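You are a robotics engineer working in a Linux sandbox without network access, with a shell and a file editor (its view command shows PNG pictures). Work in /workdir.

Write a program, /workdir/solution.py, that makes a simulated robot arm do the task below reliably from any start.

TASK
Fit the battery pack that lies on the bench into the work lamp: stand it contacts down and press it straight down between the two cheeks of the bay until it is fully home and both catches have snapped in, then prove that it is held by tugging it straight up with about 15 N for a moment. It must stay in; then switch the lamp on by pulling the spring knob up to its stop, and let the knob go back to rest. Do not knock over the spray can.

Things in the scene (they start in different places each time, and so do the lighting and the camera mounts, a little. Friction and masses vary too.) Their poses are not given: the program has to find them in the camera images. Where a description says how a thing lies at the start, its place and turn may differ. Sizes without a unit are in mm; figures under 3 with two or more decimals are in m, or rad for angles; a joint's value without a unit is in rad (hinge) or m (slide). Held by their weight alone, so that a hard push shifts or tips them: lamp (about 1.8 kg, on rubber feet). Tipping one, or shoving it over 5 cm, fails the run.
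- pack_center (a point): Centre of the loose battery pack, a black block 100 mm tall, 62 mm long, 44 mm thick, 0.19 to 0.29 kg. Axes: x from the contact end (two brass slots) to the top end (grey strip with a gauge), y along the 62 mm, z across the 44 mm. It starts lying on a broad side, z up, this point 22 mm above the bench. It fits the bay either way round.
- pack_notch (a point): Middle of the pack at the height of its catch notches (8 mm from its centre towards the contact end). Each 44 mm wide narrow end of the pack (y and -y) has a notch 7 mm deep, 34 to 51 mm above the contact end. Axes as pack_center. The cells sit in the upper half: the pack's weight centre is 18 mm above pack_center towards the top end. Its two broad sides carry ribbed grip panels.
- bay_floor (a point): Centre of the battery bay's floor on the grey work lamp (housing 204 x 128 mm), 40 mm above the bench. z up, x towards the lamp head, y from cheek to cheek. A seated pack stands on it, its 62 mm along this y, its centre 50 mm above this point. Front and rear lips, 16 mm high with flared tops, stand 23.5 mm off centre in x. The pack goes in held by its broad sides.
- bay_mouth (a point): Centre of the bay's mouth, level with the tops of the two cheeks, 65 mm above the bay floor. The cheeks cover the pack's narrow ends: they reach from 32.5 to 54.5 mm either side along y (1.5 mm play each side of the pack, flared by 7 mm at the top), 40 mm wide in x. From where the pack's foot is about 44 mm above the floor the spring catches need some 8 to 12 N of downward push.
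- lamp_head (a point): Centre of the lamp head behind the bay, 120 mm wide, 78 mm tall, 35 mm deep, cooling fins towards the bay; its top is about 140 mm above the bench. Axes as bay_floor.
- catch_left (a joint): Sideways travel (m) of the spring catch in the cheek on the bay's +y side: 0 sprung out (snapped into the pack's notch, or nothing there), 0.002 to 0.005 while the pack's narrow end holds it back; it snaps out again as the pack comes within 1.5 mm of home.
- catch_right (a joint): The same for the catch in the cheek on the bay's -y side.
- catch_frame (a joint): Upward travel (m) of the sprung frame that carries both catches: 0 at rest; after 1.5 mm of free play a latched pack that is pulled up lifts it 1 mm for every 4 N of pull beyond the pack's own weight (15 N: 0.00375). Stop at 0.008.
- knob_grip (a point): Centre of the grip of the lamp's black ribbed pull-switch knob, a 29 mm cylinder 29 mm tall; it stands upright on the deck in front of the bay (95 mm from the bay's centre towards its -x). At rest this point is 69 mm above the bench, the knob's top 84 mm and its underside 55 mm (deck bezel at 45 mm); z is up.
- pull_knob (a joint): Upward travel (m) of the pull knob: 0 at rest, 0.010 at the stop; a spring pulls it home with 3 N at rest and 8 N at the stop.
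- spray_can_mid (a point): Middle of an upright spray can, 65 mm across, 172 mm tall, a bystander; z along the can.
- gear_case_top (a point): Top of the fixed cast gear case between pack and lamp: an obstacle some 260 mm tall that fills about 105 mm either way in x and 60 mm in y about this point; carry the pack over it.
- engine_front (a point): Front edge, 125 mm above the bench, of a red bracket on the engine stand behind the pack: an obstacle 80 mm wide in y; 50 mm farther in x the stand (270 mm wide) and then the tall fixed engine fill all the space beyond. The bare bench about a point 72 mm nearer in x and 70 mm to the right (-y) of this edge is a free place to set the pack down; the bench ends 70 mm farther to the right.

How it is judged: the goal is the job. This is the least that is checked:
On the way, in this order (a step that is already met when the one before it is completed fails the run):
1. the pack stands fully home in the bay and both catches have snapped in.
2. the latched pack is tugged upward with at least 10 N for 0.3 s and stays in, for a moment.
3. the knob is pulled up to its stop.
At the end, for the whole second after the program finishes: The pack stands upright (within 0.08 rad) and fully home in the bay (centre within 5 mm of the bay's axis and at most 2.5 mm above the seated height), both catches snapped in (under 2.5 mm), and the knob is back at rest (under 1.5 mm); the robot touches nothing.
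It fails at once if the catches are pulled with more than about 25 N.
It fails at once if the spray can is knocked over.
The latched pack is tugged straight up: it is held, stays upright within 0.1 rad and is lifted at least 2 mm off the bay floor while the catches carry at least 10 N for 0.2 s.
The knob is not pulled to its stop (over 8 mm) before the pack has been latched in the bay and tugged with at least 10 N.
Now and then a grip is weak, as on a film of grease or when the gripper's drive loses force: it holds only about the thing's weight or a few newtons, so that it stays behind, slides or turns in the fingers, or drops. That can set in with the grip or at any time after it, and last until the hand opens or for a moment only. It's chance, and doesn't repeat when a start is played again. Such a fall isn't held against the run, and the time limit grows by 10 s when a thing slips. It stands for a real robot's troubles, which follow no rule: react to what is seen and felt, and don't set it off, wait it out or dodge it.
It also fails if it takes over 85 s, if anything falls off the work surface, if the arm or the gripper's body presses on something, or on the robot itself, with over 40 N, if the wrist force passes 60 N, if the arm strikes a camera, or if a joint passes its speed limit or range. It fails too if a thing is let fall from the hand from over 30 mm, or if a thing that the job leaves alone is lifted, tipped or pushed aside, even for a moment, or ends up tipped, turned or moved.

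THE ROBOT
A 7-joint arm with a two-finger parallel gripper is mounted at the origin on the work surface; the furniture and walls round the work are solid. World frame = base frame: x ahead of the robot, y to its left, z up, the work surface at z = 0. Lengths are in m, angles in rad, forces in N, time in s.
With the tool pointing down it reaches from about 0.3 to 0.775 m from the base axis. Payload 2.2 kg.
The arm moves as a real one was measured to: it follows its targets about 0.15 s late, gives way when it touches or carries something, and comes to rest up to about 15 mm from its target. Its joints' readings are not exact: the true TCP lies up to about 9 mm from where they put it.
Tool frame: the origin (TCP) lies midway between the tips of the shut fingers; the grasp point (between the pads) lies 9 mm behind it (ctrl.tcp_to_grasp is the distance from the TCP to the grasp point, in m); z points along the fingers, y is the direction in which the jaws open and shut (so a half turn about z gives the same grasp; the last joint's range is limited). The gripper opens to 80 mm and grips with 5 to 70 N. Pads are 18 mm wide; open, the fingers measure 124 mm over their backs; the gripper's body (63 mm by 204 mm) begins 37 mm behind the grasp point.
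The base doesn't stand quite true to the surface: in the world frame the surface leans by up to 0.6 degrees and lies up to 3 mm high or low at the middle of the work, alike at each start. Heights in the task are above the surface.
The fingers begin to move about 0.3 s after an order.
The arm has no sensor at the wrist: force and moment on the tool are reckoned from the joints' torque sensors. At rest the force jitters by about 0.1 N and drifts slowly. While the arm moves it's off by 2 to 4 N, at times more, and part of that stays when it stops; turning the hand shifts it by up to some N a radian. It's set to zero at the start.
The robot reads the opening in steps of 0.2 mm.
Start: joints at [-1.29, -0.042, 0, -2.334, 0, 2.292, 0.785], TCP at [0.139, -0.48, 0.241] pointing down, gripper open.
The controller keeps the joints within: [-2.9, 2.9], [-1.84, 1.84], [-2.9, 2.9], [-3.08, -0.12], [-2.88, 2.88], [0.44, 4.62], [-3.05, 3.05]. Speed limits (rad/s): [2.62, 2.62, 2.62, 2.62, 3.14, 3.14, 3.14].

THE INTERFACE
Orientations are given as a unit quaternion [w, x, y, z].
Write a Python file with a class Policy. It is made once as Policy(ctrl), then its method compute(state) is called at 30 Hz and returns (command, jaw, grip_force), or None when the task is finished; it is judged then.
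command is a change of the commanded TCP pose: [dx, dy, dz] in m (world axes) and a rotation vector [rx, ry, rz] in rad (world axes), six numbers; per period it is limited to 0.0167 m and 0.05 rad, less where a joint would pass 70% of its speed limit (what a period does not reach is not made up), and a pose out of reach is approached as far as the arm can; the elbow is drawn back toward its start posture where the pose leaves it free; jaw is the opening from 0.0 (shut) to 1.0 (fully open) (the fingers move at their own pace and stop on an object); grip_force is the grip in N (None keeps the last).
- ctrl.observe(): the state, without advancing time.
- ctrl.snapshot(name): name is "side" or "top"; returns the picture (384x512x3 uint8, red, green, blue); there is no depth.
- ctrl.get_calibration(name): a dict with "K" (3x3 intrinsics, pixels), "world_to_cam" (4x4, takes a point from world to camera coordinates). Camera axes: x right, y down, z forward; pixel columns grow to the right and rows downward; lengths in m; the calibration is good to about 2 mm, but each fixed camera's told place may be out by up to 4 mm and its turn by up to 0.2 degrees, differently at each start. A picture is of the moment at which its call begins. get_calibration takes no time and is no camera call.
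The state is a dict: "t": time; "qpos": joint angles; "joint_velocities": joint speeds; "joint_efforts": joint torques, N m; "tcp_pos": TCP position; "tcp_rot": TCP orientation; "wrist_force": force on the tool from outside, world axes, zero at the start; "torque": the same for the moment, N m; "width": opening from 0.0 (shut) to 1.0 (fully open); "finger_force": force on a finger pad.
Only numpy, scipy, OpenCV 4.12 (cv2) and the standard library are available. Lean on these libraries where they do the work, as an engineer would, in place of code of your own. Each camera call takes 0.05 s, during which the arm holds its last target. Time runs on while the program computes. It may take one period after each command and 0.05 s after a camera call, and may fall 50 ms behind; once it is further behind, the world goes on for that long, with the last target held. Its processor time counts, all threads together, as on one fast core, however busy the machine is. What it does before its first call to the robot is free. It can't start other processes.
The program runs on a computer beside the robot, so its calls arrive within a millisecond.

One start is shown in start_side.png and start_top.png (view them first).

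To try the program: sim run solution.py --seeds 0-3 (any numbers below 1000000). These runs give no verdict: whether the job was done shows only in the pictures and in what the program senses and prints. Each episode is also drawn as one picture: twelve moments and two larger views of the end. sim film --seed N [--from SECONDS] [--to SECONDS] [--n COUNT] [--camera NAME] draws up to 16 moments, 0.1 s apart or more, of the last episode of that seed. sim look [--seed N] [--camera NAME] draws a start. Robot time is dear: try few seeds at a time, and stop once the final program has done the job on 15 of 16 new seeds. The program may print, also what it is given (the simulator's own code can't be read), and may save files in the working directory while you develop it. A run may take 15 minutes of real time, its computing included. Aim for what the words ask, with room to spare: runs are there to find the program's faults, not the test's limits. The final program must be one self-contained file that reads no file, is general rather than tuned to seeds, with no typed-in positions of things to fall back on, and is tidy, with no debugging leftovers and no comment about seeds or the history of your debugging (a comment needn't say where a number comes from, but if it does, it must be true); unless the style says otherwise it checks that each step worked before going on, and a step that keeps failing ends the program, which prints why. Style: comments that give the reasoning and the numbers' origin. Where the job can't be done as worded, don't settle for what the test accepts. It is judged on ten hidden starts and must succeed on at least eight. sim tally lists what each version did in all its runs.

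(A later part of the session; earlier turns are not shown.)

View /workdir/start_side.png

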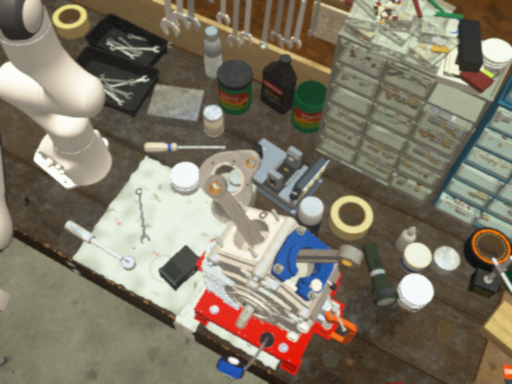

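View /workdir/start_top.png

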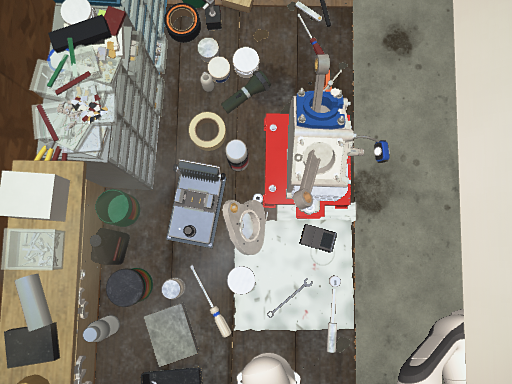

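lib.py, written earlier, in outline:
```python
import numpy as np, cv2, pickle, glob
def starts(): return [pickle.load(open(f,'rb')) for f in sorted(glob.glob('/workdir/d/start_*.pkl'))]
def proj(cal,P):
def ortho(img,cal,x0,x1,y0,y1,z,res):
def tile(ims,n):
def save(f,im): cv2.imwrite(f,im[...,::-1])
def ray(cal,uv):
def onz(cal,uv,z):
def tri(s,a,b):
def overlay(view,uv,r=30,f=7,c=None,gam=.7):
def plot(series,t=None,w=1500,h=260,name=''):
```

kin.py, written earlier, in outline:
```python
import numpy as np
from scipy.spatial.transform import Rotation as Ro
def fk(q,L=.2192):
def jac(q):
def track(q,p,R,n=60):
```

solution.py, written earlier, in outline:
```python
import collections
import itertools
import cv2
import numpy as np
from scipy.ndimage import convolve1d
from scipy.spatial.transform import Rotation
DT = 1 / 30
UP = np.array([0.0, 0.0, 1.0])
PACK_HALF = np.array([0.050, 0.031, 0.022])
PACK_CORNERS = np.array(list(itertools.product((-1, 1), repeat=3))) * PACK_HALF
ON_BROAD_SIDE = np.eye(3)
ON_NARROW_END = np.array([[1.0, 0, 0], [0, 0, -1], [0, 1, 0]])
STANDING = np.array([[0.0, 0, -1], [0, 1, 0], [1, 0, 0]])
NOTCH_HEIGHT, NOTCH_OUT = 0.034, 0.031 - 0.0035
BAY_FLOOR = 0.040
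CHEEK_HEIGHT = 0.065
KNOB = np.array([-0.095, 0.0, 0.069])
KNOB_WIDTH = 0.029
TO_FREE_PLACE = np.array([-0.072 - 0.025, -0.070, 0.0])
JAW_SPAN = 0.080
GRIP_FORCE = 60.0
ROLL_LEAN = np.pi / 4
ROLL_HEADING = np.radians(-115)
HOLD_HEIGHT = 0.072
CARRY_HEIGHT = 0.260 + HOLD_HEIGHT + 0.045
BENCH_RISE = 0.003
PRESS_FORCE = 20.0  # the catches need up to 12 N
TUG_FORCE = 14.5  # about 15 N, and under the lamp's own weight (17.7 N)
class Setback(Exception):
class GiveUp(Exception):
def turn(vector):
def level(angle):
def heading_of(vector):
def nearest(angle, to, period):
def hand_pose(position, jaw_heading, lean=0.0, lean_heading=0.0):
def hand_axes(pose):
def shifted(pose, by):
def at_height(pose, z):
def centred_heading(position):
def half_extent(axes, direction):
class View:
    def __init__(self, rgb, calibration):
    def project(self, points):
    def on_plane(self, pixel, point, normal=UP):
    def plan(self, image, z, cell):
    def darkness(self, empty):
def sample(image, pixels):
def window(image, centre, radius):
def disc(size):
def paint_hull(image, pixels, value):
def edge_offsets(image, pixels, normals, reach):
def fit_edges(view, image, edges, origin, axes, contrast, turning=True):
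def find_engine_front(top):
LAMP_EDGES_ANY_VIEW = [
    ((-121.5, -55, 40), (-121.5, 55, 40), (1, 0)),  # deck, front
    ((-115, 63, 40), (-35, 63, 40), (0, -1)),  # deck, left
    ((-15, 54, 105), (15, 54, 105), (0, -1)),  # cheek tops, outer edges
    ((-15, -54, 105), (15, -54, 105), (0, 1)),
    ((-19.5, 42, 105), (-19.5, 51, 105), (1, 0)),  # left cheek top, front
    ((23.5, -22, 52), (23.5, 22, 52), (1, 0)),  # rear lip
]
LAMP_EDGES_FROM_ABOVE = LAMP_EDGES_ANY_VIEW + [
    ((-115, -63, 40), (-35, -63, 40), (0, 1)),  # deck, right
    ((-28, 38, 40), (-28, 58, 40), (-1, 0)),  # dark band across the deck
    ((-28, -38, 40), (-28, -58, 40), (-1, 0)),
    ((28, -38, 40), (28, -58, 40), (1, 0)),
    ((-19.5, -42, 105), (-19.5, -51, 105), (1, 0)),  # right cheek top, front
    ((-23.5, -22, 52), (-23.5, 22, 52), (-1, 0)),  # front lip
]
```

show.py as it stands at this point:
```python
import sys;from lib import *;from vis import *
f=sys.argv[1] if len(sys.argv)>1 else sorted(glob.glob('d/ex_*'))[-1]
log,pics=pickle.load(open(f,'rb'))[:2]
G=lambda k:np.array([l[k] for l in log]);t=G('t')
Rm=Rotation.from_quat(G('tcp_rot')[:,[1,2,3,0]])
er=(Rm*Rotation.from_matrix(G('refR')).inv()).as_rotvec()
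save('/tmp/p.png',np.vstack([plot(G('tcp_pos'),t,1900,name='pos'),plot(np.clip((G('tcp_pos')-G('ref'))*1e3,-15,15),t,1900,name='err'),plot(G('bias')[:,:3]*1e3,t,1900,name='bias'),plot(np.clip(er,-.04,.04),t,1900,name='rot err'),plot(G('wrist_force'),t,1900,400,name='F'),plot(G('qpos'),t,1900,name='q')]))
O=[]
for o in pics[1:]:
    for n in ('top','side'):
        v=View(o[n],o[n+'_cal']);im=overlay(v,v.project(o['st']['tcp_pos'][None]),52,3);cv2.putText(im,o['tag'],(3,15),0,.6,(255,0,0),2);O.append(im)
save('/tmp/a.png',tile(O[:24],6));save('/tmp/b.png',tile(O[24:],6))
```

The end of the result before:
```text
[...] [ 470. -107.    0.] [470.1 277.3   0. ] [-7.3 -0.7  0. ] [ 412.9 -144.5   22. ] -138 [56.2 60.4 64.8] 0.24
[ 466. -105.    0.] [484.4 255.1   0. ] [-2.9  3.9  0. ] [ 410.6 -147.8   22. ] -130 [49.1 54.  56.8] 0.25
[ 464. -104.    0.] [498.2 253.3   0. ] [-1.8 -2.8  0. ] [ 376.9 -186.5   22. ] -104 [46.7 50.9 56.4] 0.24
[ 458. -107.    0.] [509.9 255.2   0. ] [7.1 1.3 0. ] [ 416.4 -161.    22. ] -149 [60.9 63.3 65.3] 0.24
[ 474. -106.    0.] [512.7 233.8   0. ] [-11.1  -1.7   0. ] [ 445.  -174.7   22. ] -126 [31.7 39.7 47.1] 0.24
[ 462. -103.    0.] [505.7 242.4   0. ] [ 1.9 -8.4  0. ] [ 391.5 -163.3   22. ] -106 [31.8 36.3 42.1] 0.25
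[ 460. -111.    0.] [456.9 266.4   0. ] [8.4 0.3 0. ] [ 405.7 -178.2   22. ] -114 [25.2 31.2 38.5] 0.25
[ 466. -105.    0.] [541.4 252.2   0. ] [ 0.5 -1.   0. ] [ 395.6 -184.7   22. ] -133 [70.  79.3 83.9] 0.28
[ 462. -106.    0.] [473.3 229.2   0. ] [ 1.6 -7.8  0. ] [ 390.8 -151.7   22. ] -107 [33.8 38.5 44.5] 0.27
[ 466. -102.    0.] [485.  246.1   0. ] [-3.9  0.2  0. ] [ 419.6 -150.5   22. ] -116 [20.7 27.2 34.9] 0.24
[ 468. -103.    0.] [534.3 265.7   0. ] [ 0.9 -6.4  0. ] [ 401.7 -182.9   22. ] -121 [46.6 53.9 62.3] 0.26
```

```bash
cd /workdir; cat solution.py dbg_tail.py > dbg.py; time sim run dbg.py --seeds 0-2
```

```text
seed 0: ran (41.9 s, 0.15 s of it while the program computed)
  peaks (forces smoothed over 0.04 s; joint_speed as a share of its limit): {'wrist_N': 18.24, 'joint_speed': 0.7}
  printed:
    id 430_472 pack [ 430. -145.   22.] -116 lamp [472.4 279.1   0. ] -18
      twist 5 hand_error [2.4 8.2 0. ]
      11.8 see (array([ 375.7, -168.7,   50. ]), [[0.0, -0.9, -0.43], [0.0, 0.43, -0.9], [1.0, 0.0, 0.0]])
      16.6 notch [-7.   7.2 -0. ] hold 68.2
      17.5 notch [-7.9  8.2  0. ] hold 68.2
      21.6 notch [-11.7   6.2  -0. ] hold 68.2
      26.2 pressed foot -3.1 vs aim [-2.  3.]
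     28.7 s  tug: 14.3 N, lift 6.4 mm
      height in bay 3.0
     37.9 s  knob: 9.6 N, lift 11.7 mm
     40.5 s  done
seed 1: ran (41.66 s, 0.11 s of it while the program computed)
  peaks (forces smoothed over 0.04 s; joint_speed as a share of its limit): {'wrist_N': 20.32, 'joint_speed': 0.7}
  printed:
    id 412_520 pack [ 413. -130.   22.] -120 lamp [520.3 235.8   0. ] -1
      twist 5 hand_error [-3.  10.4 -0. ]
      11.8 see (array([ 367.3, -158. ,   50. ]), [[0.0, -0.91, -0.42], [0.0, 0.42, -0.91], [1.0, 0.0, 0.0]])
      16.6 notch [-3.   2.1 -0. ] hold 68.1
      17.6 notch [-4.1  3.  -0. ] hold 68.1
      21.7 notch [-6.7  2.6  0. ] hold 68.1
      26.3 pressed foot -2.5 vs aim [-1.8  3.4]
     28.7 s  tug: 14.0 N, lift 4.6 mm
      height in bay 3.9
     37.7 s  knob: 11.2 N, lift 12.0 mm
     40.3 s  done
seed 2: ran (49.43 s, 0.24 s of it while the program computed)
  peaks (forces smoothed over 0.04 s; joint_speed as a share of its limit): {'wrist_N': 19.3, 'joint_speed': 0.7}
  printed:
    id 400_505 pack [ 400. -151.   22.] -136 lamp [505.4 215.    0. ] -18
      twist 5 hand_error [3.8 7.  0. ]
      11.9 see (array([ 375.8, -170.1,   50. ]), [[0.0, -0.9, -0.44], [0.0, 0.44, -0.9], [1.0, 0.0, 0.0]])
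      16.7 notch [ 0.9  7.6 -0. ] hold 68.2
      17.6 notch [-0.2  8.  -0. ] hold 68.2
      21.7 notch [-6.6  2.5  0. ] hold 68.2
      26.4 pressed foot -11.8 vs aim [-1.   2.6]
     27.6 s  tug: 0.3 N, lift 7.7 mm
      height in bay 1.8
     30.1 s  latch not proven, pack 2 mm up; gripping anew
      33.7 pressed foot -1.4 vs aim [-0.4  1.1]
     36.1 s  tug: 14.2 N, lift 4.9 mm
      height in bay 0.3
     45.4 s  knob: 12.7 N, lift 11.8 mm
     48.0 s  done
seed 0 drawn, picture: /workdir/pics/film_24_0.png
seed 1 drawn, picture: /workdir/pics/film_24_1.png
seed 2 drawn, picture: /workdir/pics/film_24_2.png
3 run

real	2m5.218s
user	0m0.044s
sys	0m0.008s
```

```bash
cd /workdir; cat > show.py <<'E'
import sys;from lib import *;from solution import *
log,pics,notes=pickle.load(open(f'd/run_{sys.argv[1]}.pkl','rb'))
t0,t1=(float(sys.argv[2]),float(sys.argv[3])) if len(sys.argv)>2 else (0,999)
log=[l for l in log if t0<=l['t']<=t1]
G=lambda k:np.array([l[k] for l in log]);t=G('t')
er=(Rotation.from_quat(G('tcp_rot')[:,[1,2,3,0]])[5:]*Rotation.from_matrix(G('refR')[:-5]).inv()).as_rotvec()
W=1800
save('/tmp/p.png',np.vstack([plot(G('tcp_pos'),t,W,200,name='pos'),plot(np.clip((G('tcp_pos')[5:]-G('ref')[:-5])*1e3,-12,12),t[5:],W,name='err'),plot(np.clip(er,-.05,.05),t[5:],W,200,name='rot err'),plot(G('wrist_force'),t,W,330,name='F'),plot(np.c_[G('width')*80,G('finger_force')],t,W,140,name='width,ff'),plot(G('qpos'),t,W,200,name='q')]))
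O=[]
for o in pics[2:]:
  if t0<=o['st']['t']<=t1:
    v=View(o['rgb'],o['cal']);im=overlay(v,v.project(o['st']['tcp_pos'][None]-[0,0,.03]),50,3);cv2.putText(im,'%.1f '%o['st']['t']+o['tag'],(3,15),0,.6,(255,0,0),2);O.append(im)
if O: save('/tmp/a.png',tile(O,6))
E
python3 show.py 430_472
```

View /tmp/p.png

View /tmp/a.png

View /workdir/pics/film_24_2.png

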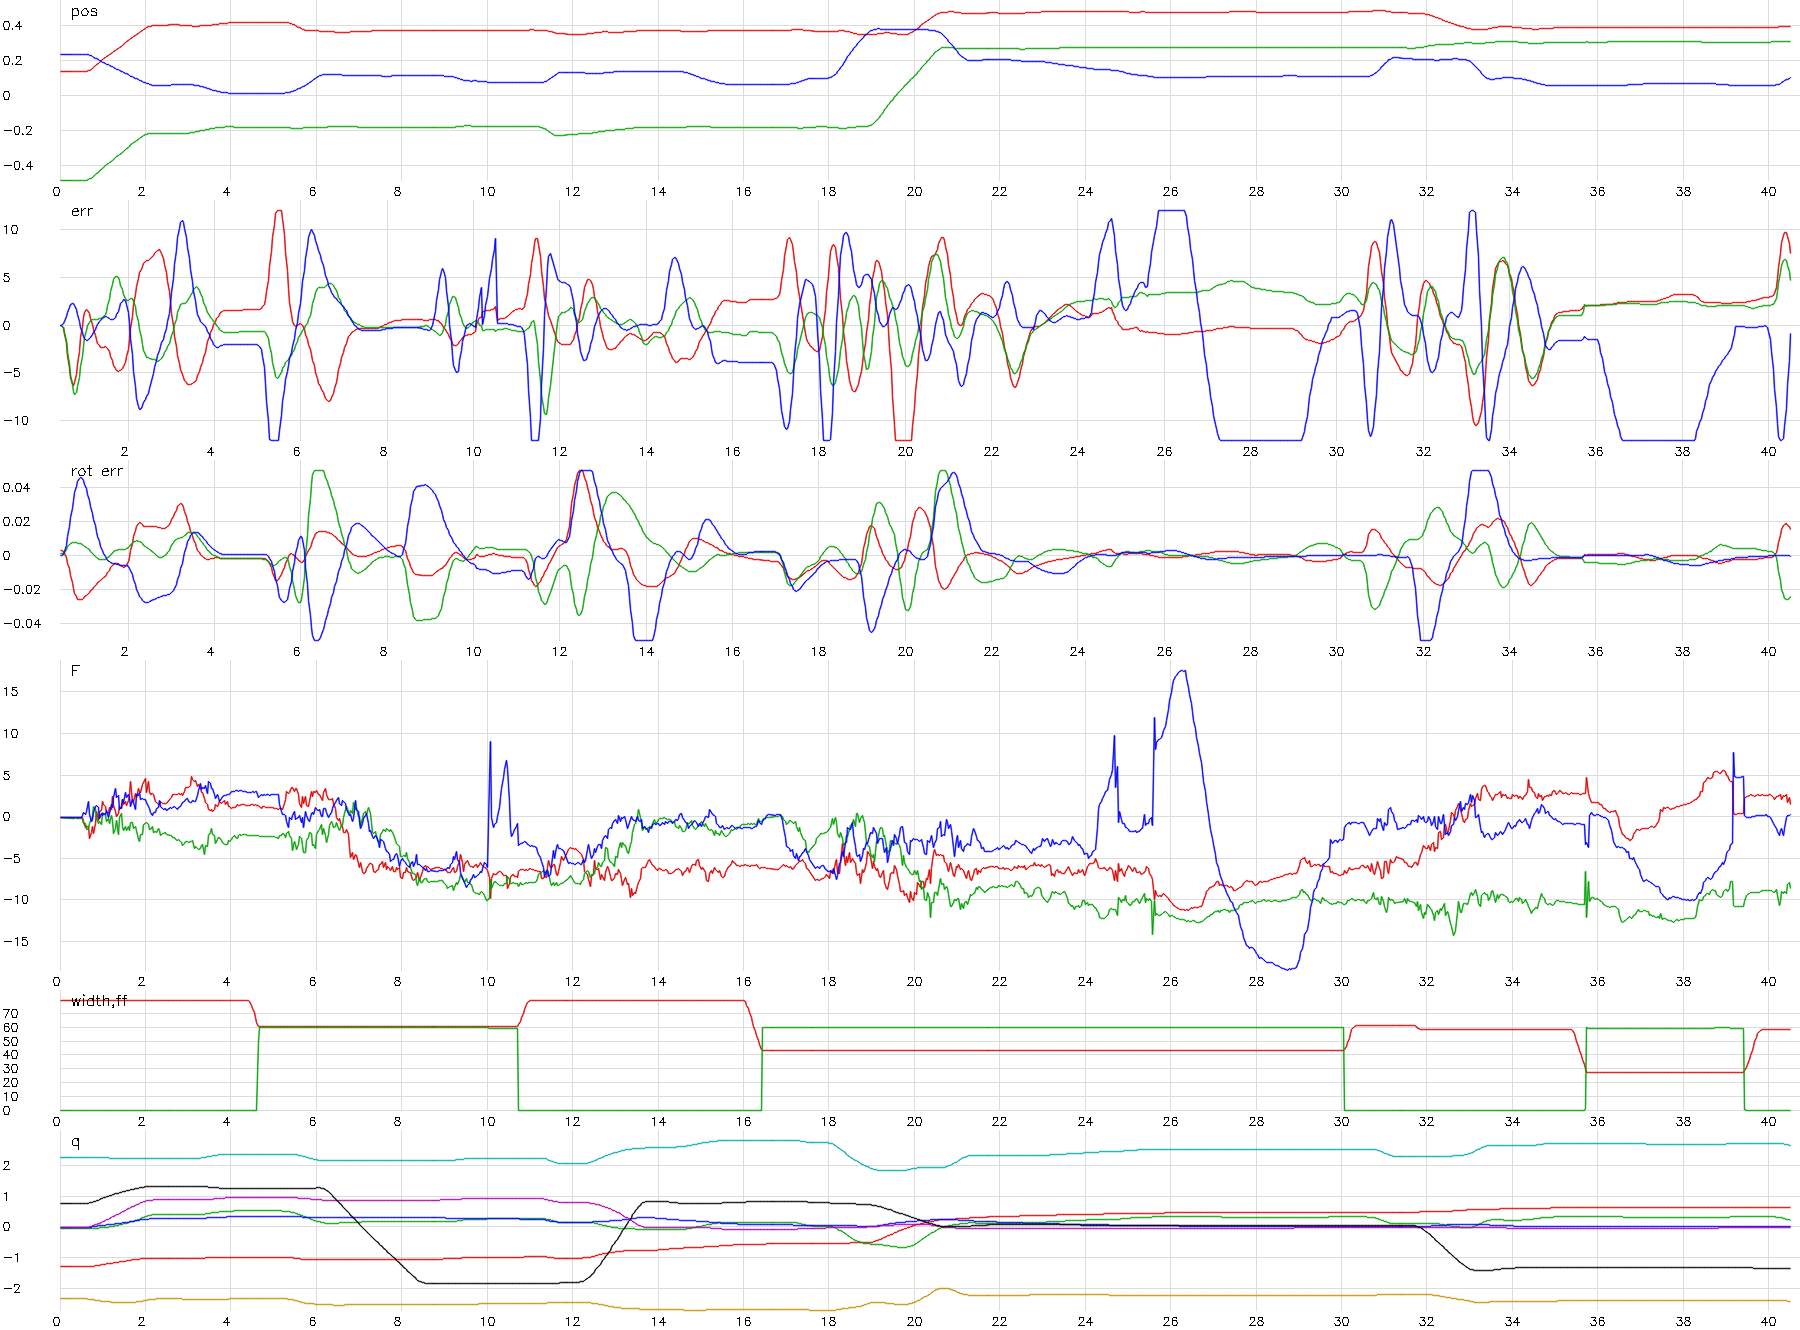

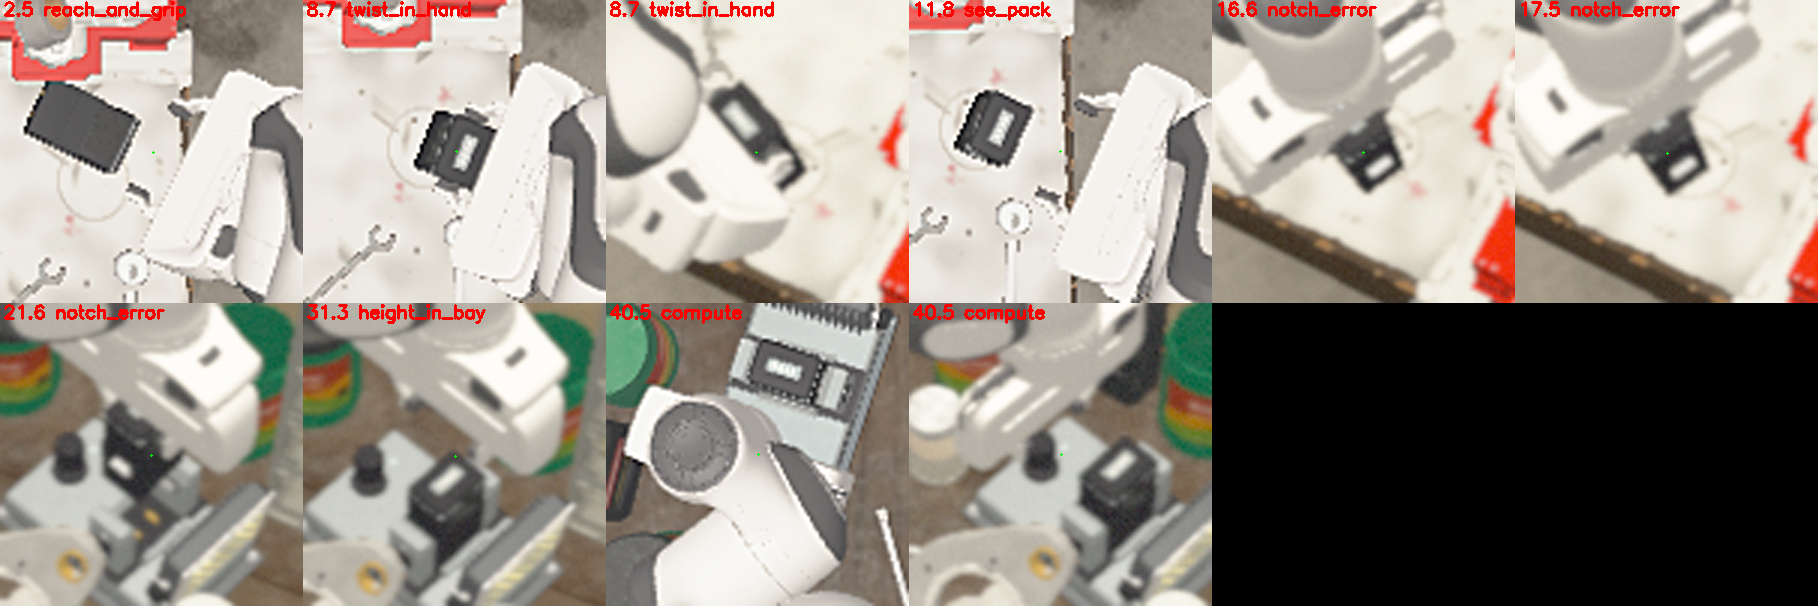

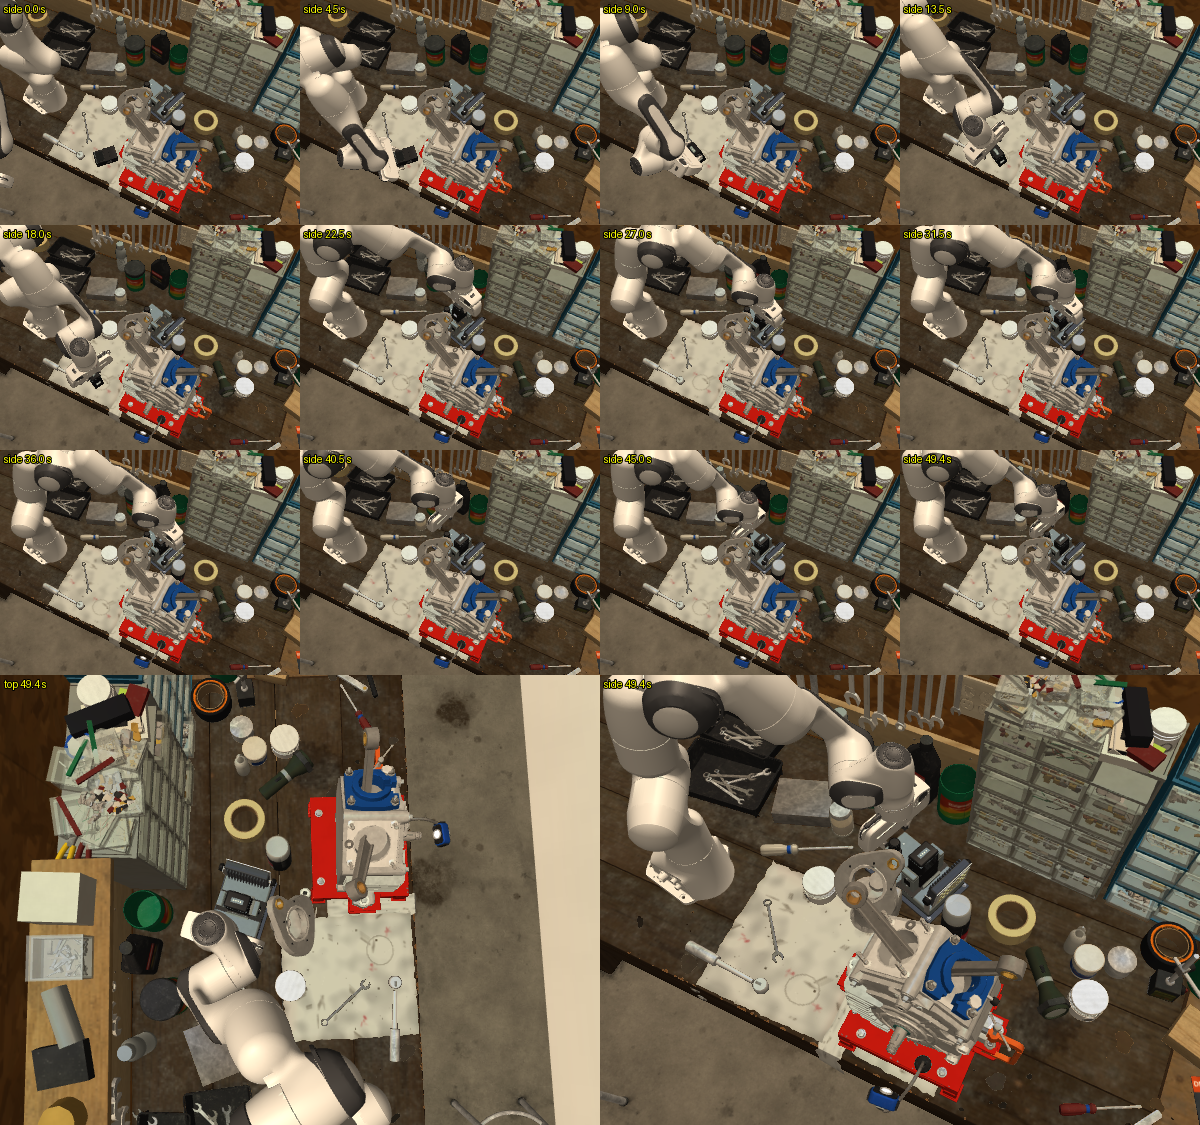

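```bash
cd /workdir; cat > fz.py <<'E'
import sys;from lib import *
rows=[]
for id in sys.argv[1:]:
    log=pickle.load(open(f'd/run_{id}.pkl','rb'))[0];ims=[]
    for w in (.044,.029):
        L=[l for l in log if l['held'] and abs(l['held']-w)<1e-4 and l['tcp_pos'][1]>.1]
        z=np.array([l['tcp_pos'][2] for l in L])*1e3;F=np.array([l['wrist_force'][2] for l in L])
        k=np.where(z<z.min()+18)[0];z=z[k]-z.min();F=F[k]
        im=np.full((300,450,3),255,np.uint8);X=lambda a:40+a*22;Y=lambda f:150-f*6
        for a in range(0,19,2): cv2.line(im,(X(a),0),(X(a),300),(220,)*3);cv2.putText(im,str(a),(X(a),295),0,.4,(0,0,0))
        for f in range(-20,25,5): cv2.line(im,(40,Y(f)),(450,Y(f)),(220,)*3);cv2.putText(im,str(f),(5,Y(f)),0,.4,(0,0,0))
        cv2.polylines(im,[np.c_[X(z),Y(F)].astype(np.int32)],False,(0,0,255),1,cv2.LINE_AA);cv2.putText(im,id,(300,20),0,.5,(0,0,0));ims.append(im)
    rows.append(np.hstack(ims))
save('/tmp/a.png',tile(rows,2))
E
python3 fz.py 430_472 412_520 400_505
cat > idf.py <<'E'
from lib import *;from kin import *
np.set_printoptions(precision=4,suppress=True,linewidth=200)
log,_=pickle.load(open(sorted(glob.glob('d/ex_*'))[0],'rb'))
log=[l for l in log if l['t']<36]
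t=np.array([l['t'] for l in log]);q=np.array([l['qpos'] for l in log]);qd=np.array([l['joint_velocities'] for l in log])
E=np.array([np.r_[l['ref']+l['bias'][:3]-l['tcp_pos'],.3*((Ro.from_matrix(l['refR'])*Ro.from_quat(l['tcp_rot'][[1,2,3,0]]).inv()).as_rotvec()+l['bias'][3:])] for l in log])
W=np.r_[1,1,1,.3,.3,.3][:,None];J=np.array([jac(a)*W for a in q])
for v0 in (.001,.003,.01):
  z=np.zeros(7);Z=[]
  for i in range(len(q)):
    if i: z=np.clip(z+(q[i]-q[i-1])/v0,-1,1)
    Z.append(z)
  Z=np.array(Z);qdd=np.gradient(qd,axis=0)*30
  A=np.concatenate([J*qd[:,None],J*Z[:,None],J*qdd[:,None],J],2);x=np.linalg.lstsq(A.reshape(-1,28),E.ravel(),rcond=None)[0]
  print(v0,x.reshape(4,7),(E-A@x).std(0)*1e3)
E
python3 idf.py
```

View /tmp/a.png

```text
0.001 [[ 0.156   0.1956  0.1434  0.2009  0.2033  0.2216  0.2212]
 [-0.0003  0.0045  0.0038  0.0026  0.0035  0.0077  0.014 ]
 [ 0.0112  0.0148  0.0132  0.019   0.0156  0.0138  0.0171]
 [-0.0134 -0.0118  0.018  -0.0112  0.028   0.0174 -0.0106]] [3.7219 2.7487 3.7897 3.2977 4.3146 4.29  ]
0.003 [[ 0.155   0.197   0.1433  0.2024  0.2037  0.2218  0.2214]
 [-0.0001  0.0043  0.0039  0.0025  0.0032  0.0075  0.0137]
 [ 0.0113  0.0154  0.0147  0.02    0.0162  0.0143  0.0178]
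 [-0.0136 -0.0117  0.0181 -0.0111  0.0281  0.0173 -0.0107]] [3.7509 2.7389 3.7916 3.3392 4.3784 4.2989]
0.01 [[ 0.1559  0.1979  0.1482  0.2053  0.2061  0.223   0.2225]
 [-0.0004  0.004   0.0035  0.0022  0.002   0.0072  0.0132]
 [ 0.0113  0.0161  0.0151  0.021   0.017   0.0152  0.0186]
 [-0.014  -0.0114  0.0187 -0.0107  0.0287  0.0172 -0.0112]] [3.8634 2.7264 3.7553 3.4103 4.4968 4.3513]
```

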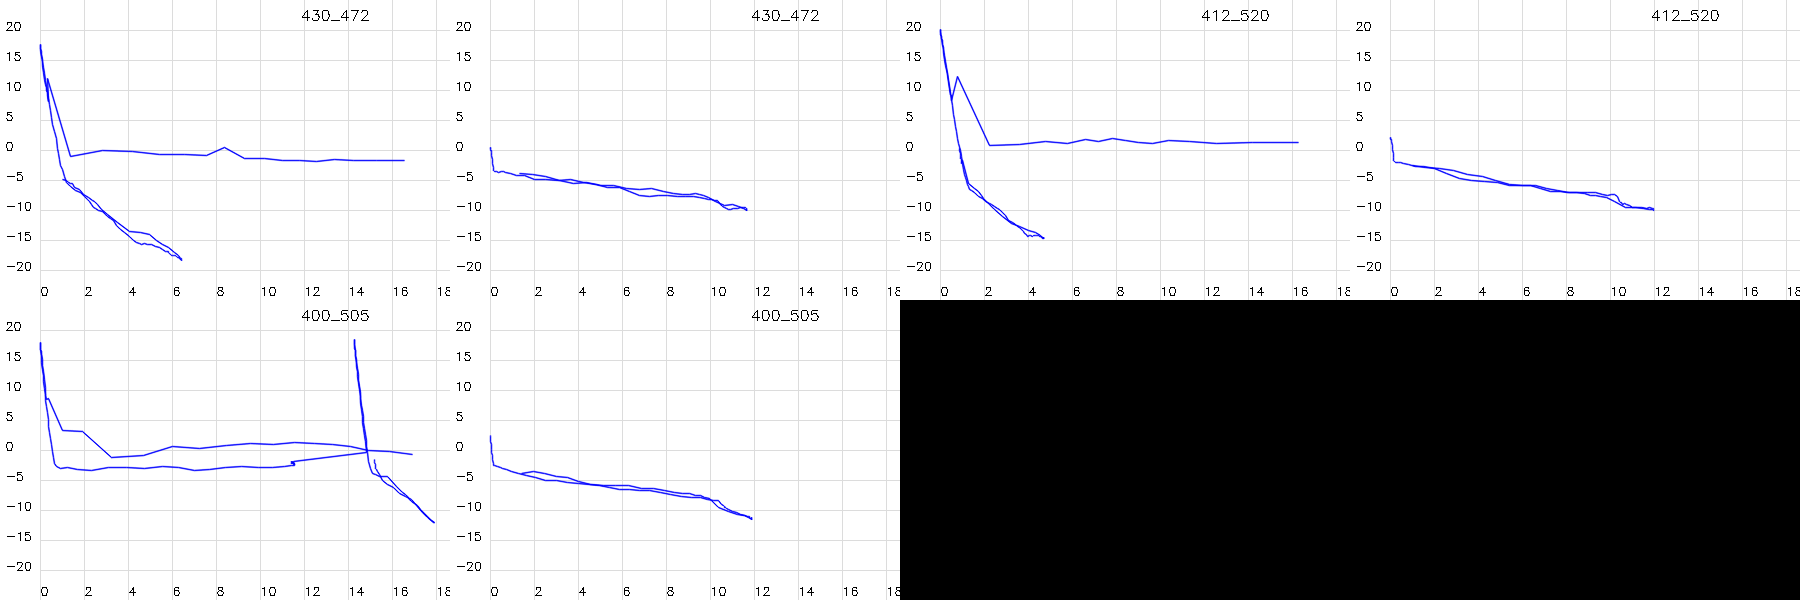

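```bash
cd /workdir; cat > ts.py <<'E'
import sys;from lib import *;from solution import *
np.set_printoptions(precision=1,suppress=True,linewidth=200,floatmode='fixed')
log=pickle.load(open(f'd/run_{sys.argv[1]}.pkl','rb'))[0]
for l in log[::int(sys.argv[4]) if len(sys.argv)>4 else 3]:
    if float(sys.argv[2])<l['t']<float(sys.argv[3]):
        er=(Rotation.from_quat(l['tcp_rot'][[1,2,3,0]])*Rotation.from_matrix(l['refR']).inv()).as_rotvec()
        print('%.1f'%l['t'],l['tcp_pos']*1e3,l['ref']*1e3,er*1e3,l['wrist_force'],l['torque']*100,'%.1f %.0f'%(l['width']*80,l['finger_force']))
E
python3 ts.py 412_520 22 30.5 4
```

```text
22.1 [525.5 225.5 206.7] [525.1 225.0 204.0] [ -2.3 -12.2   1.1] [-3.3  8.7 -1.4] [29.1  9.8 47.7] 43.3 60
22.2 [525.2 224.6 206.0] [528.1 224.3 200.6] [ -3.8 -11.2   0.1] [-3.3  8.6 -1.4] [29.9  6.4 46.9] 43.3 60
22.4 [525.2 222.8 205.2] [530.8 223.6 197.5] [-5.6 -9.8 -2.6] [-3.4  8.7 -1.0] [30.1 10.9 48.3] 43.3 60
22.5 [525.5 220.6 202.7] [532.0 223.3 196.2] [-7.9 -6.0 -6.1] [-3.3  8.5 -0.3] [34.2  4.7 47.3] 43.3 60
22.6 [525.6 219.4 198.4] [532.1 223.3 196.1] [-9.9 -1.4 -8.1] [-4.2  9.0 -0.4] [38.6  6.9 53.8] 43.3 60
22.8 [526.9 220.0 195.7] [532.1 223.3 196.1] [-9.6 -1.5 -8.0] [-3.4  8.9 -0.9] [35.8  5.8 49.7] 43.3 60
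22.9 [529.2 221.5 195.7] [532.1 223.3 196.1] [-8.6 -3.7 -7.3] [-3.0  9.5 -0.4] [39.5  4.5 47.7] 43.3 60
23.0 [531.3 222.6 196.1] [532.1 223.3 191.4] [-6.7 -5.6 -8.3] [-3.7  9.9 -0.0] [40.3  3.1 55.1] 43.3 60
23.2 [531.6 222.9 194.1] [532.1 223.3 186.7] [ -5.7  -2.9 -10.5] [-3.8  9.6  0.2] [43.4  6.8 52.9] 43.3 60
23.3 [531.7 223.1 189.1] [532.1 223.3 182.1] [ -4.9   0.5 -12.2] [-2.6  9.5  0.2] [43.4  2.4 45.3] 43.3 60
23.4 [532.2 223.5 183.6] [532.1 223.3 177.4] [ -3.5   2.2 -11.6] [-2.4  9.1 -0.7] [36.3  1.9 42.1] 43.3 60
23.6 [532.8 223.7 178.8] [532.1 223.3 172.7] [-1.9  2.8 -8.5] [-2.7  9.8 -0.9] [36.7  3.6 45.9] 43.3 60
23.7 [533.4 223.9 174.5] [532.1 223.3 168.1] [-0.8  3.0 -5.0] [-2.0  9.3 -1.2] [30.9  2.4 37.7] 43.3 60
23.8 [533.8 224.3 170.1] [532.1 223.3 163.4] [-0.2  3.1 -2.2] [-1.7  8.4 -1.0] [31.3  0.9 35.7] 43.3 60
24.0 [534.1 224.8 165.5] [532.1 223.3 158.7] [-0.0  3.3 -0.4] [-1.9  8.8 -1.8] [24.5  2.8 36.3] 43.3 60
24.1 [534.3 225.2 160.8] [532.1 223.3 154.1] [0.0 3.3 0.5] [-3.0  8.1 -2.5] [17.5  6.3 43.6] 43.3 60
24.2 [533.8 225.3 155.9] [532.1 223.3 149.4] [0.2 2.9 1.1] [-3.2  8.8 -1.6] [25.7  5.2 46.0] 43.3 60
24.4 [533.3 226.1 151.7] [532.1 223.3 144.7] [2.0 0.8 1.6] [-4.3  9.0  1.8] [31.1 18.1 51.4] 43.3 60
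24.5 [533.4 226.2 150.9] [532.1 223.3 140.1] [ 2.2 -1.4  1.8] [-4.7  9.1  4.4] [28.3 36.4 54.8] 43.3 60
24.6 [533.4 226.1 149.7] [532.1 223.3 135.4] [ 3.2 -5.1  1.9] [-3.6  9.1  5.7] [29.9 19.3 48.8] 43.3 60
24.8 [533.6 226.2 147.2] [532.1 223.3 131.0] [ 4.1 -8.0  2.0] [-5.0  9.3 12.6] [21.4 58.0 50.1] 43.3 60
24.9 [533.5 226.4 147.0] [532.1 223.3 127.3] [ 3.6 -8.4  2.6] [-4.5  8.7 13.2] [13.8 43.7 49.1] 43.3 60
25.0 [532.3 225.4 140.3] [532.1 223.3 122.7] [ 2.2 -4.7  1.5] [-2.2  9.3  1.5] [38.4 -9.2 42.1] 43.3 60
25.2 [530.1 226.0 127.4] [532.1 223.3 118.0] [0.4 3.6 2.8] [-2.3 10.1  0.6] [49.9 -2.1 39.6] 43.3 60
25.3 [529.6 226.2 119.9] [532.1 223.3 113.3] [-0.2  5.7  3.4] [-2.5 10.7  1.5] [59.7  4.0 40.8] 43.3 60
25.4 [529.8 226.3 117.0] [532.1 223.3 108.7] [0.1 4.8 3.2] [-3.3 10.3  1.6] [55.3 12.1 43.6] 43.3 60
25.6 [530.4 226.5 114.4] [532.1 223.3 104.0] [0.9 2.1 3.1] [-2.6 10.2  1.1] [47.6  3.1 41.4] 43.3 60
25.7 [530.5 226.1 109.3] [532.1 223.3  99.6] [0.7 2.2 2.4] [-5.5 12.8 12.3] [94.2 81.2 25.7] 43.3 60
25.8 [530.7 226.5 109.1] [532.1 223.3  94.9] [0.8 0.7 2.7] [-4.1  9.8  9.0] [-8.3 54.3 33.2] 43.3 60
26.0 [530.6 226.6 108.9] [532.1 223.3  90.8] [0.4 0.1 3.2] [-4.5  9.8 12.7] [-12.8  69.8  28.5] 43.3 60
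26.1 [530.5 226.7 108.7] [532.1 223.3  88.5] [ 0.2 -0.8  3.7] [-5.8  9.0 17.1] [-29.1 102.3  23.5] 43.3 60
26.2 [530.4 226.7 108.6] [532.1 223.3  87.2] [-0.1 -1.2  3.9] [-6.4  9.1 19.0] [-32.5 117.2  25.0] 43.3 60
26.4 [530.4 226.8 108.6] [532.1 223.3  89.2] [-0.3 -1.5  4.1] [-6.5  9.1 19.9] [-36.7 122.5  25.6] 43.3 60
26.5 [530.4 226.8 108.6] [532.1 223.3  93.8] [-0.5 -1.7  4.2] [-6.7  8.9 20.0] [-37.1 125.1  23.1] 43.3 60
26.6 [530.5 226.7 108.7] [532.1 223.3  98.5] [-0.2 -1.8  3.5] [-6.5  9.0 16.7] [-31.5 121.4  24.5] 43.3 60
26.8 [530.5 226.7 108.9] [532.1 223.3 103.2] [ 0.3 -1.9  2.5] [-5.4  8.9 12.5] [-25.3  91.1  27.9] 43.3 60
26.9 [530.7 226.6 109.1] [532.1 223.3 107.8] [ 0.6 -2.1  1.7] [-4.8  9.3  8.4] [-10.7  78.0  29.2] 43.3 60
27.0 [530.8 226.4 109.3] [532.1 223.3 112.5] [ 0.9 -2.4  0.9] [-3.9  9.4  3.9] [-2.9 53.6 34.5] 43.3 60
27.2 [530.9 226.4 109.5] [532.1 223.3 117.2] [ 1.3 -2.6  0.1] [-3.2  9.3 -0.0] [ 6.0 40.7 33.0] 43.3 60
27.3 [531.0 226.3 109.7] [532.1 223.3 119.8] [ 1.5 -2.9 -0.4] [-2.6  9.5 -4.1] [14.2 25.0 35.3] 43.3 60
27.4 [531.1 226.3 109.9] [532.1 223.3 122.5] [ 1.7 -3.1 -0.7] [-2.6  9.6 -6.0] [16.5 23.5 37.8] 43.3 60
27.6 [531.3 226.4 110.3] [532.1 223.3 125.2] [ 1.9 -3.9 -0.7] [-3.1  9.3 -7.7] [ 7.5 32.0 39.3] 43.3 60
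27.7 [531.5 226.5 110.9] [532.1 223.3 127.7] [ 2.0 -5.0 -0.6] [-3.4  9.0 -9.1] [-0.4 35.9 42.5] 43.3 60
27.8 [531.6 226.5 111.4] [532.1 223.3 129.8] [ 2.0 -5.5 -0.6] [ -3.4   9.3 -10.5] [-3.1 34.3 43.0] 43.3 60
28.0 [531.5 226.5 112.0] [532.1 223.3 131.1] [ 1.7 -5.4 -0.4] [ -2.5  10.1 -12.4] [-0.4 14.1 40.6] 43.3 60
28.1 [531.5 226.5 112.3] [532.1 223.3 131.9] [ 1.4 -5.1 -0.4] [ -1.9  10.1 -13.4] [ 2.4  2.8 35.8] 43.3 60
28.2 [531.6 226.5 112.6] [532.1 223.3 132.3] [ 0.7 -3.8 -0.3] [ -1.5  10.0 -14.4] [-0.6 -0.7 33.9] 43.3 60
28.4 [531.6 226.3 112.8] [532.1 223.3 132.6] [-0.3 -2.2 -0.6] [ -1.4   9.8 -14.2] [ 0.1 -1.0 32.7] 43.3 60
28.5 [531.7 226.2 113.0] [532.1 223.3 133.0] [-0.9 -0.9 -0.8] [ -1.5   9.4 -14.2] [-3.7 -2.7 32.8] 43.3 60
28.6 [531.7 226.1 113.2] [532.1 223.3 133.2] [-1.3 -0.2 -0.9] [ -1.6   9.4 -14.5] [-6.1 -1.7 32.4] 43.3 60
28.8 [531.7 226.1 113.3] [532.1 223.3 129.8] [-1.5  0.3 -1.0] [ -1.6   9.4 -14.7] [-8.4 -1.9 33.3] 43.3 60
28.9 [531.7 226.0 113.3] [532.1 223.3 125.1] [-1.4  0.5 -1.3] [ -1.4   9.6 -14.7] [-6.1 -5.3 31.6] 43.3 60
29.0 [531.5 226.0 112.9] [532.1 223.3 120.5] [-1.3  1.3 -1.9] [ -0.3  10.4 -13.7] [ 11.6 -27.8  25.7] 43.5 60
29.2 [530.8 226.2 111.4] [532.1 223.3 115.8] [-1.2  4.2 -3.0] [  0.6  11.0 -11.1] [ 17.9 -37.5  21.6] 43.5 60
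29.3 [530.5 226.1 110.6] [532.1 223.3 111.3] [-1.3  5.7 -3.6] [ 1.5 11.6 -8.0] [ 44.9 -72.1  22.5] 43.5 60
29.4 [530.4 226.1 109.9] [532.1 223.3 107.7] [-1.4  6.1 -3.7] [ 1.5 11.3 -5.6] [ 48.0 -72.5  23.1] 43.5 60
29.6 [530.4 226.1 109.5] [532.1 223.3 106.1] [-1.4  6.0 -3.6] [ 0.0 10.8 -1.3] [ 32.1 -32.8  26.3] 43.3 60
29.7 [530.4 226.2 109.5] [532.1 223.3 104.9] [-1.3  6.0 -3.6] [-0.5 10.5  0.2] [ 24.6 -19.8  26.8] 43.3 60
29.8 [530.4 226.2 109.4] [532.1 223.3 104.9] [-1.3  5.9 -3.6] [-1.1 10.1  1.2] [16.9 -4.5 27.5] 43.3 60
30.0 [530.5 226.2 109.4] [532.1 223.3 104.9] [-1.3  5.8 -3.5] [-1.4 10.0  1.2] [12.2  3.6 26.2] 43.3 60
30.1 [530.4 226.2 109.1] [532.1 223.3 104.9] [-1.3  5.8 -3.5] [-1.3  9.5  0.0] [28.0  3.5 33.2] 46.7 0
30.2 [530.8 225.9 107.9] [532.1 223.3 104.9] [-1.1  4.9 -4.2] [-1.1 10.1 -0.5] [24.5  3.3 35.4] 58.7 0
30.4 [531.1 226.0 107.3] [532.0 223.4 107.0] [-0.5  3.4 -4.3] [-1.4 10.4 -0.4] [26.4  5.1 36.6] 61.9 0
30.5 [531.6 225.7 107.4] [531.8 223.8 120.1] [-0.1  1.9 -4.6] [-1.0 11.0 -0.6] [26.8  3.4 34.7] 62.1 0
```

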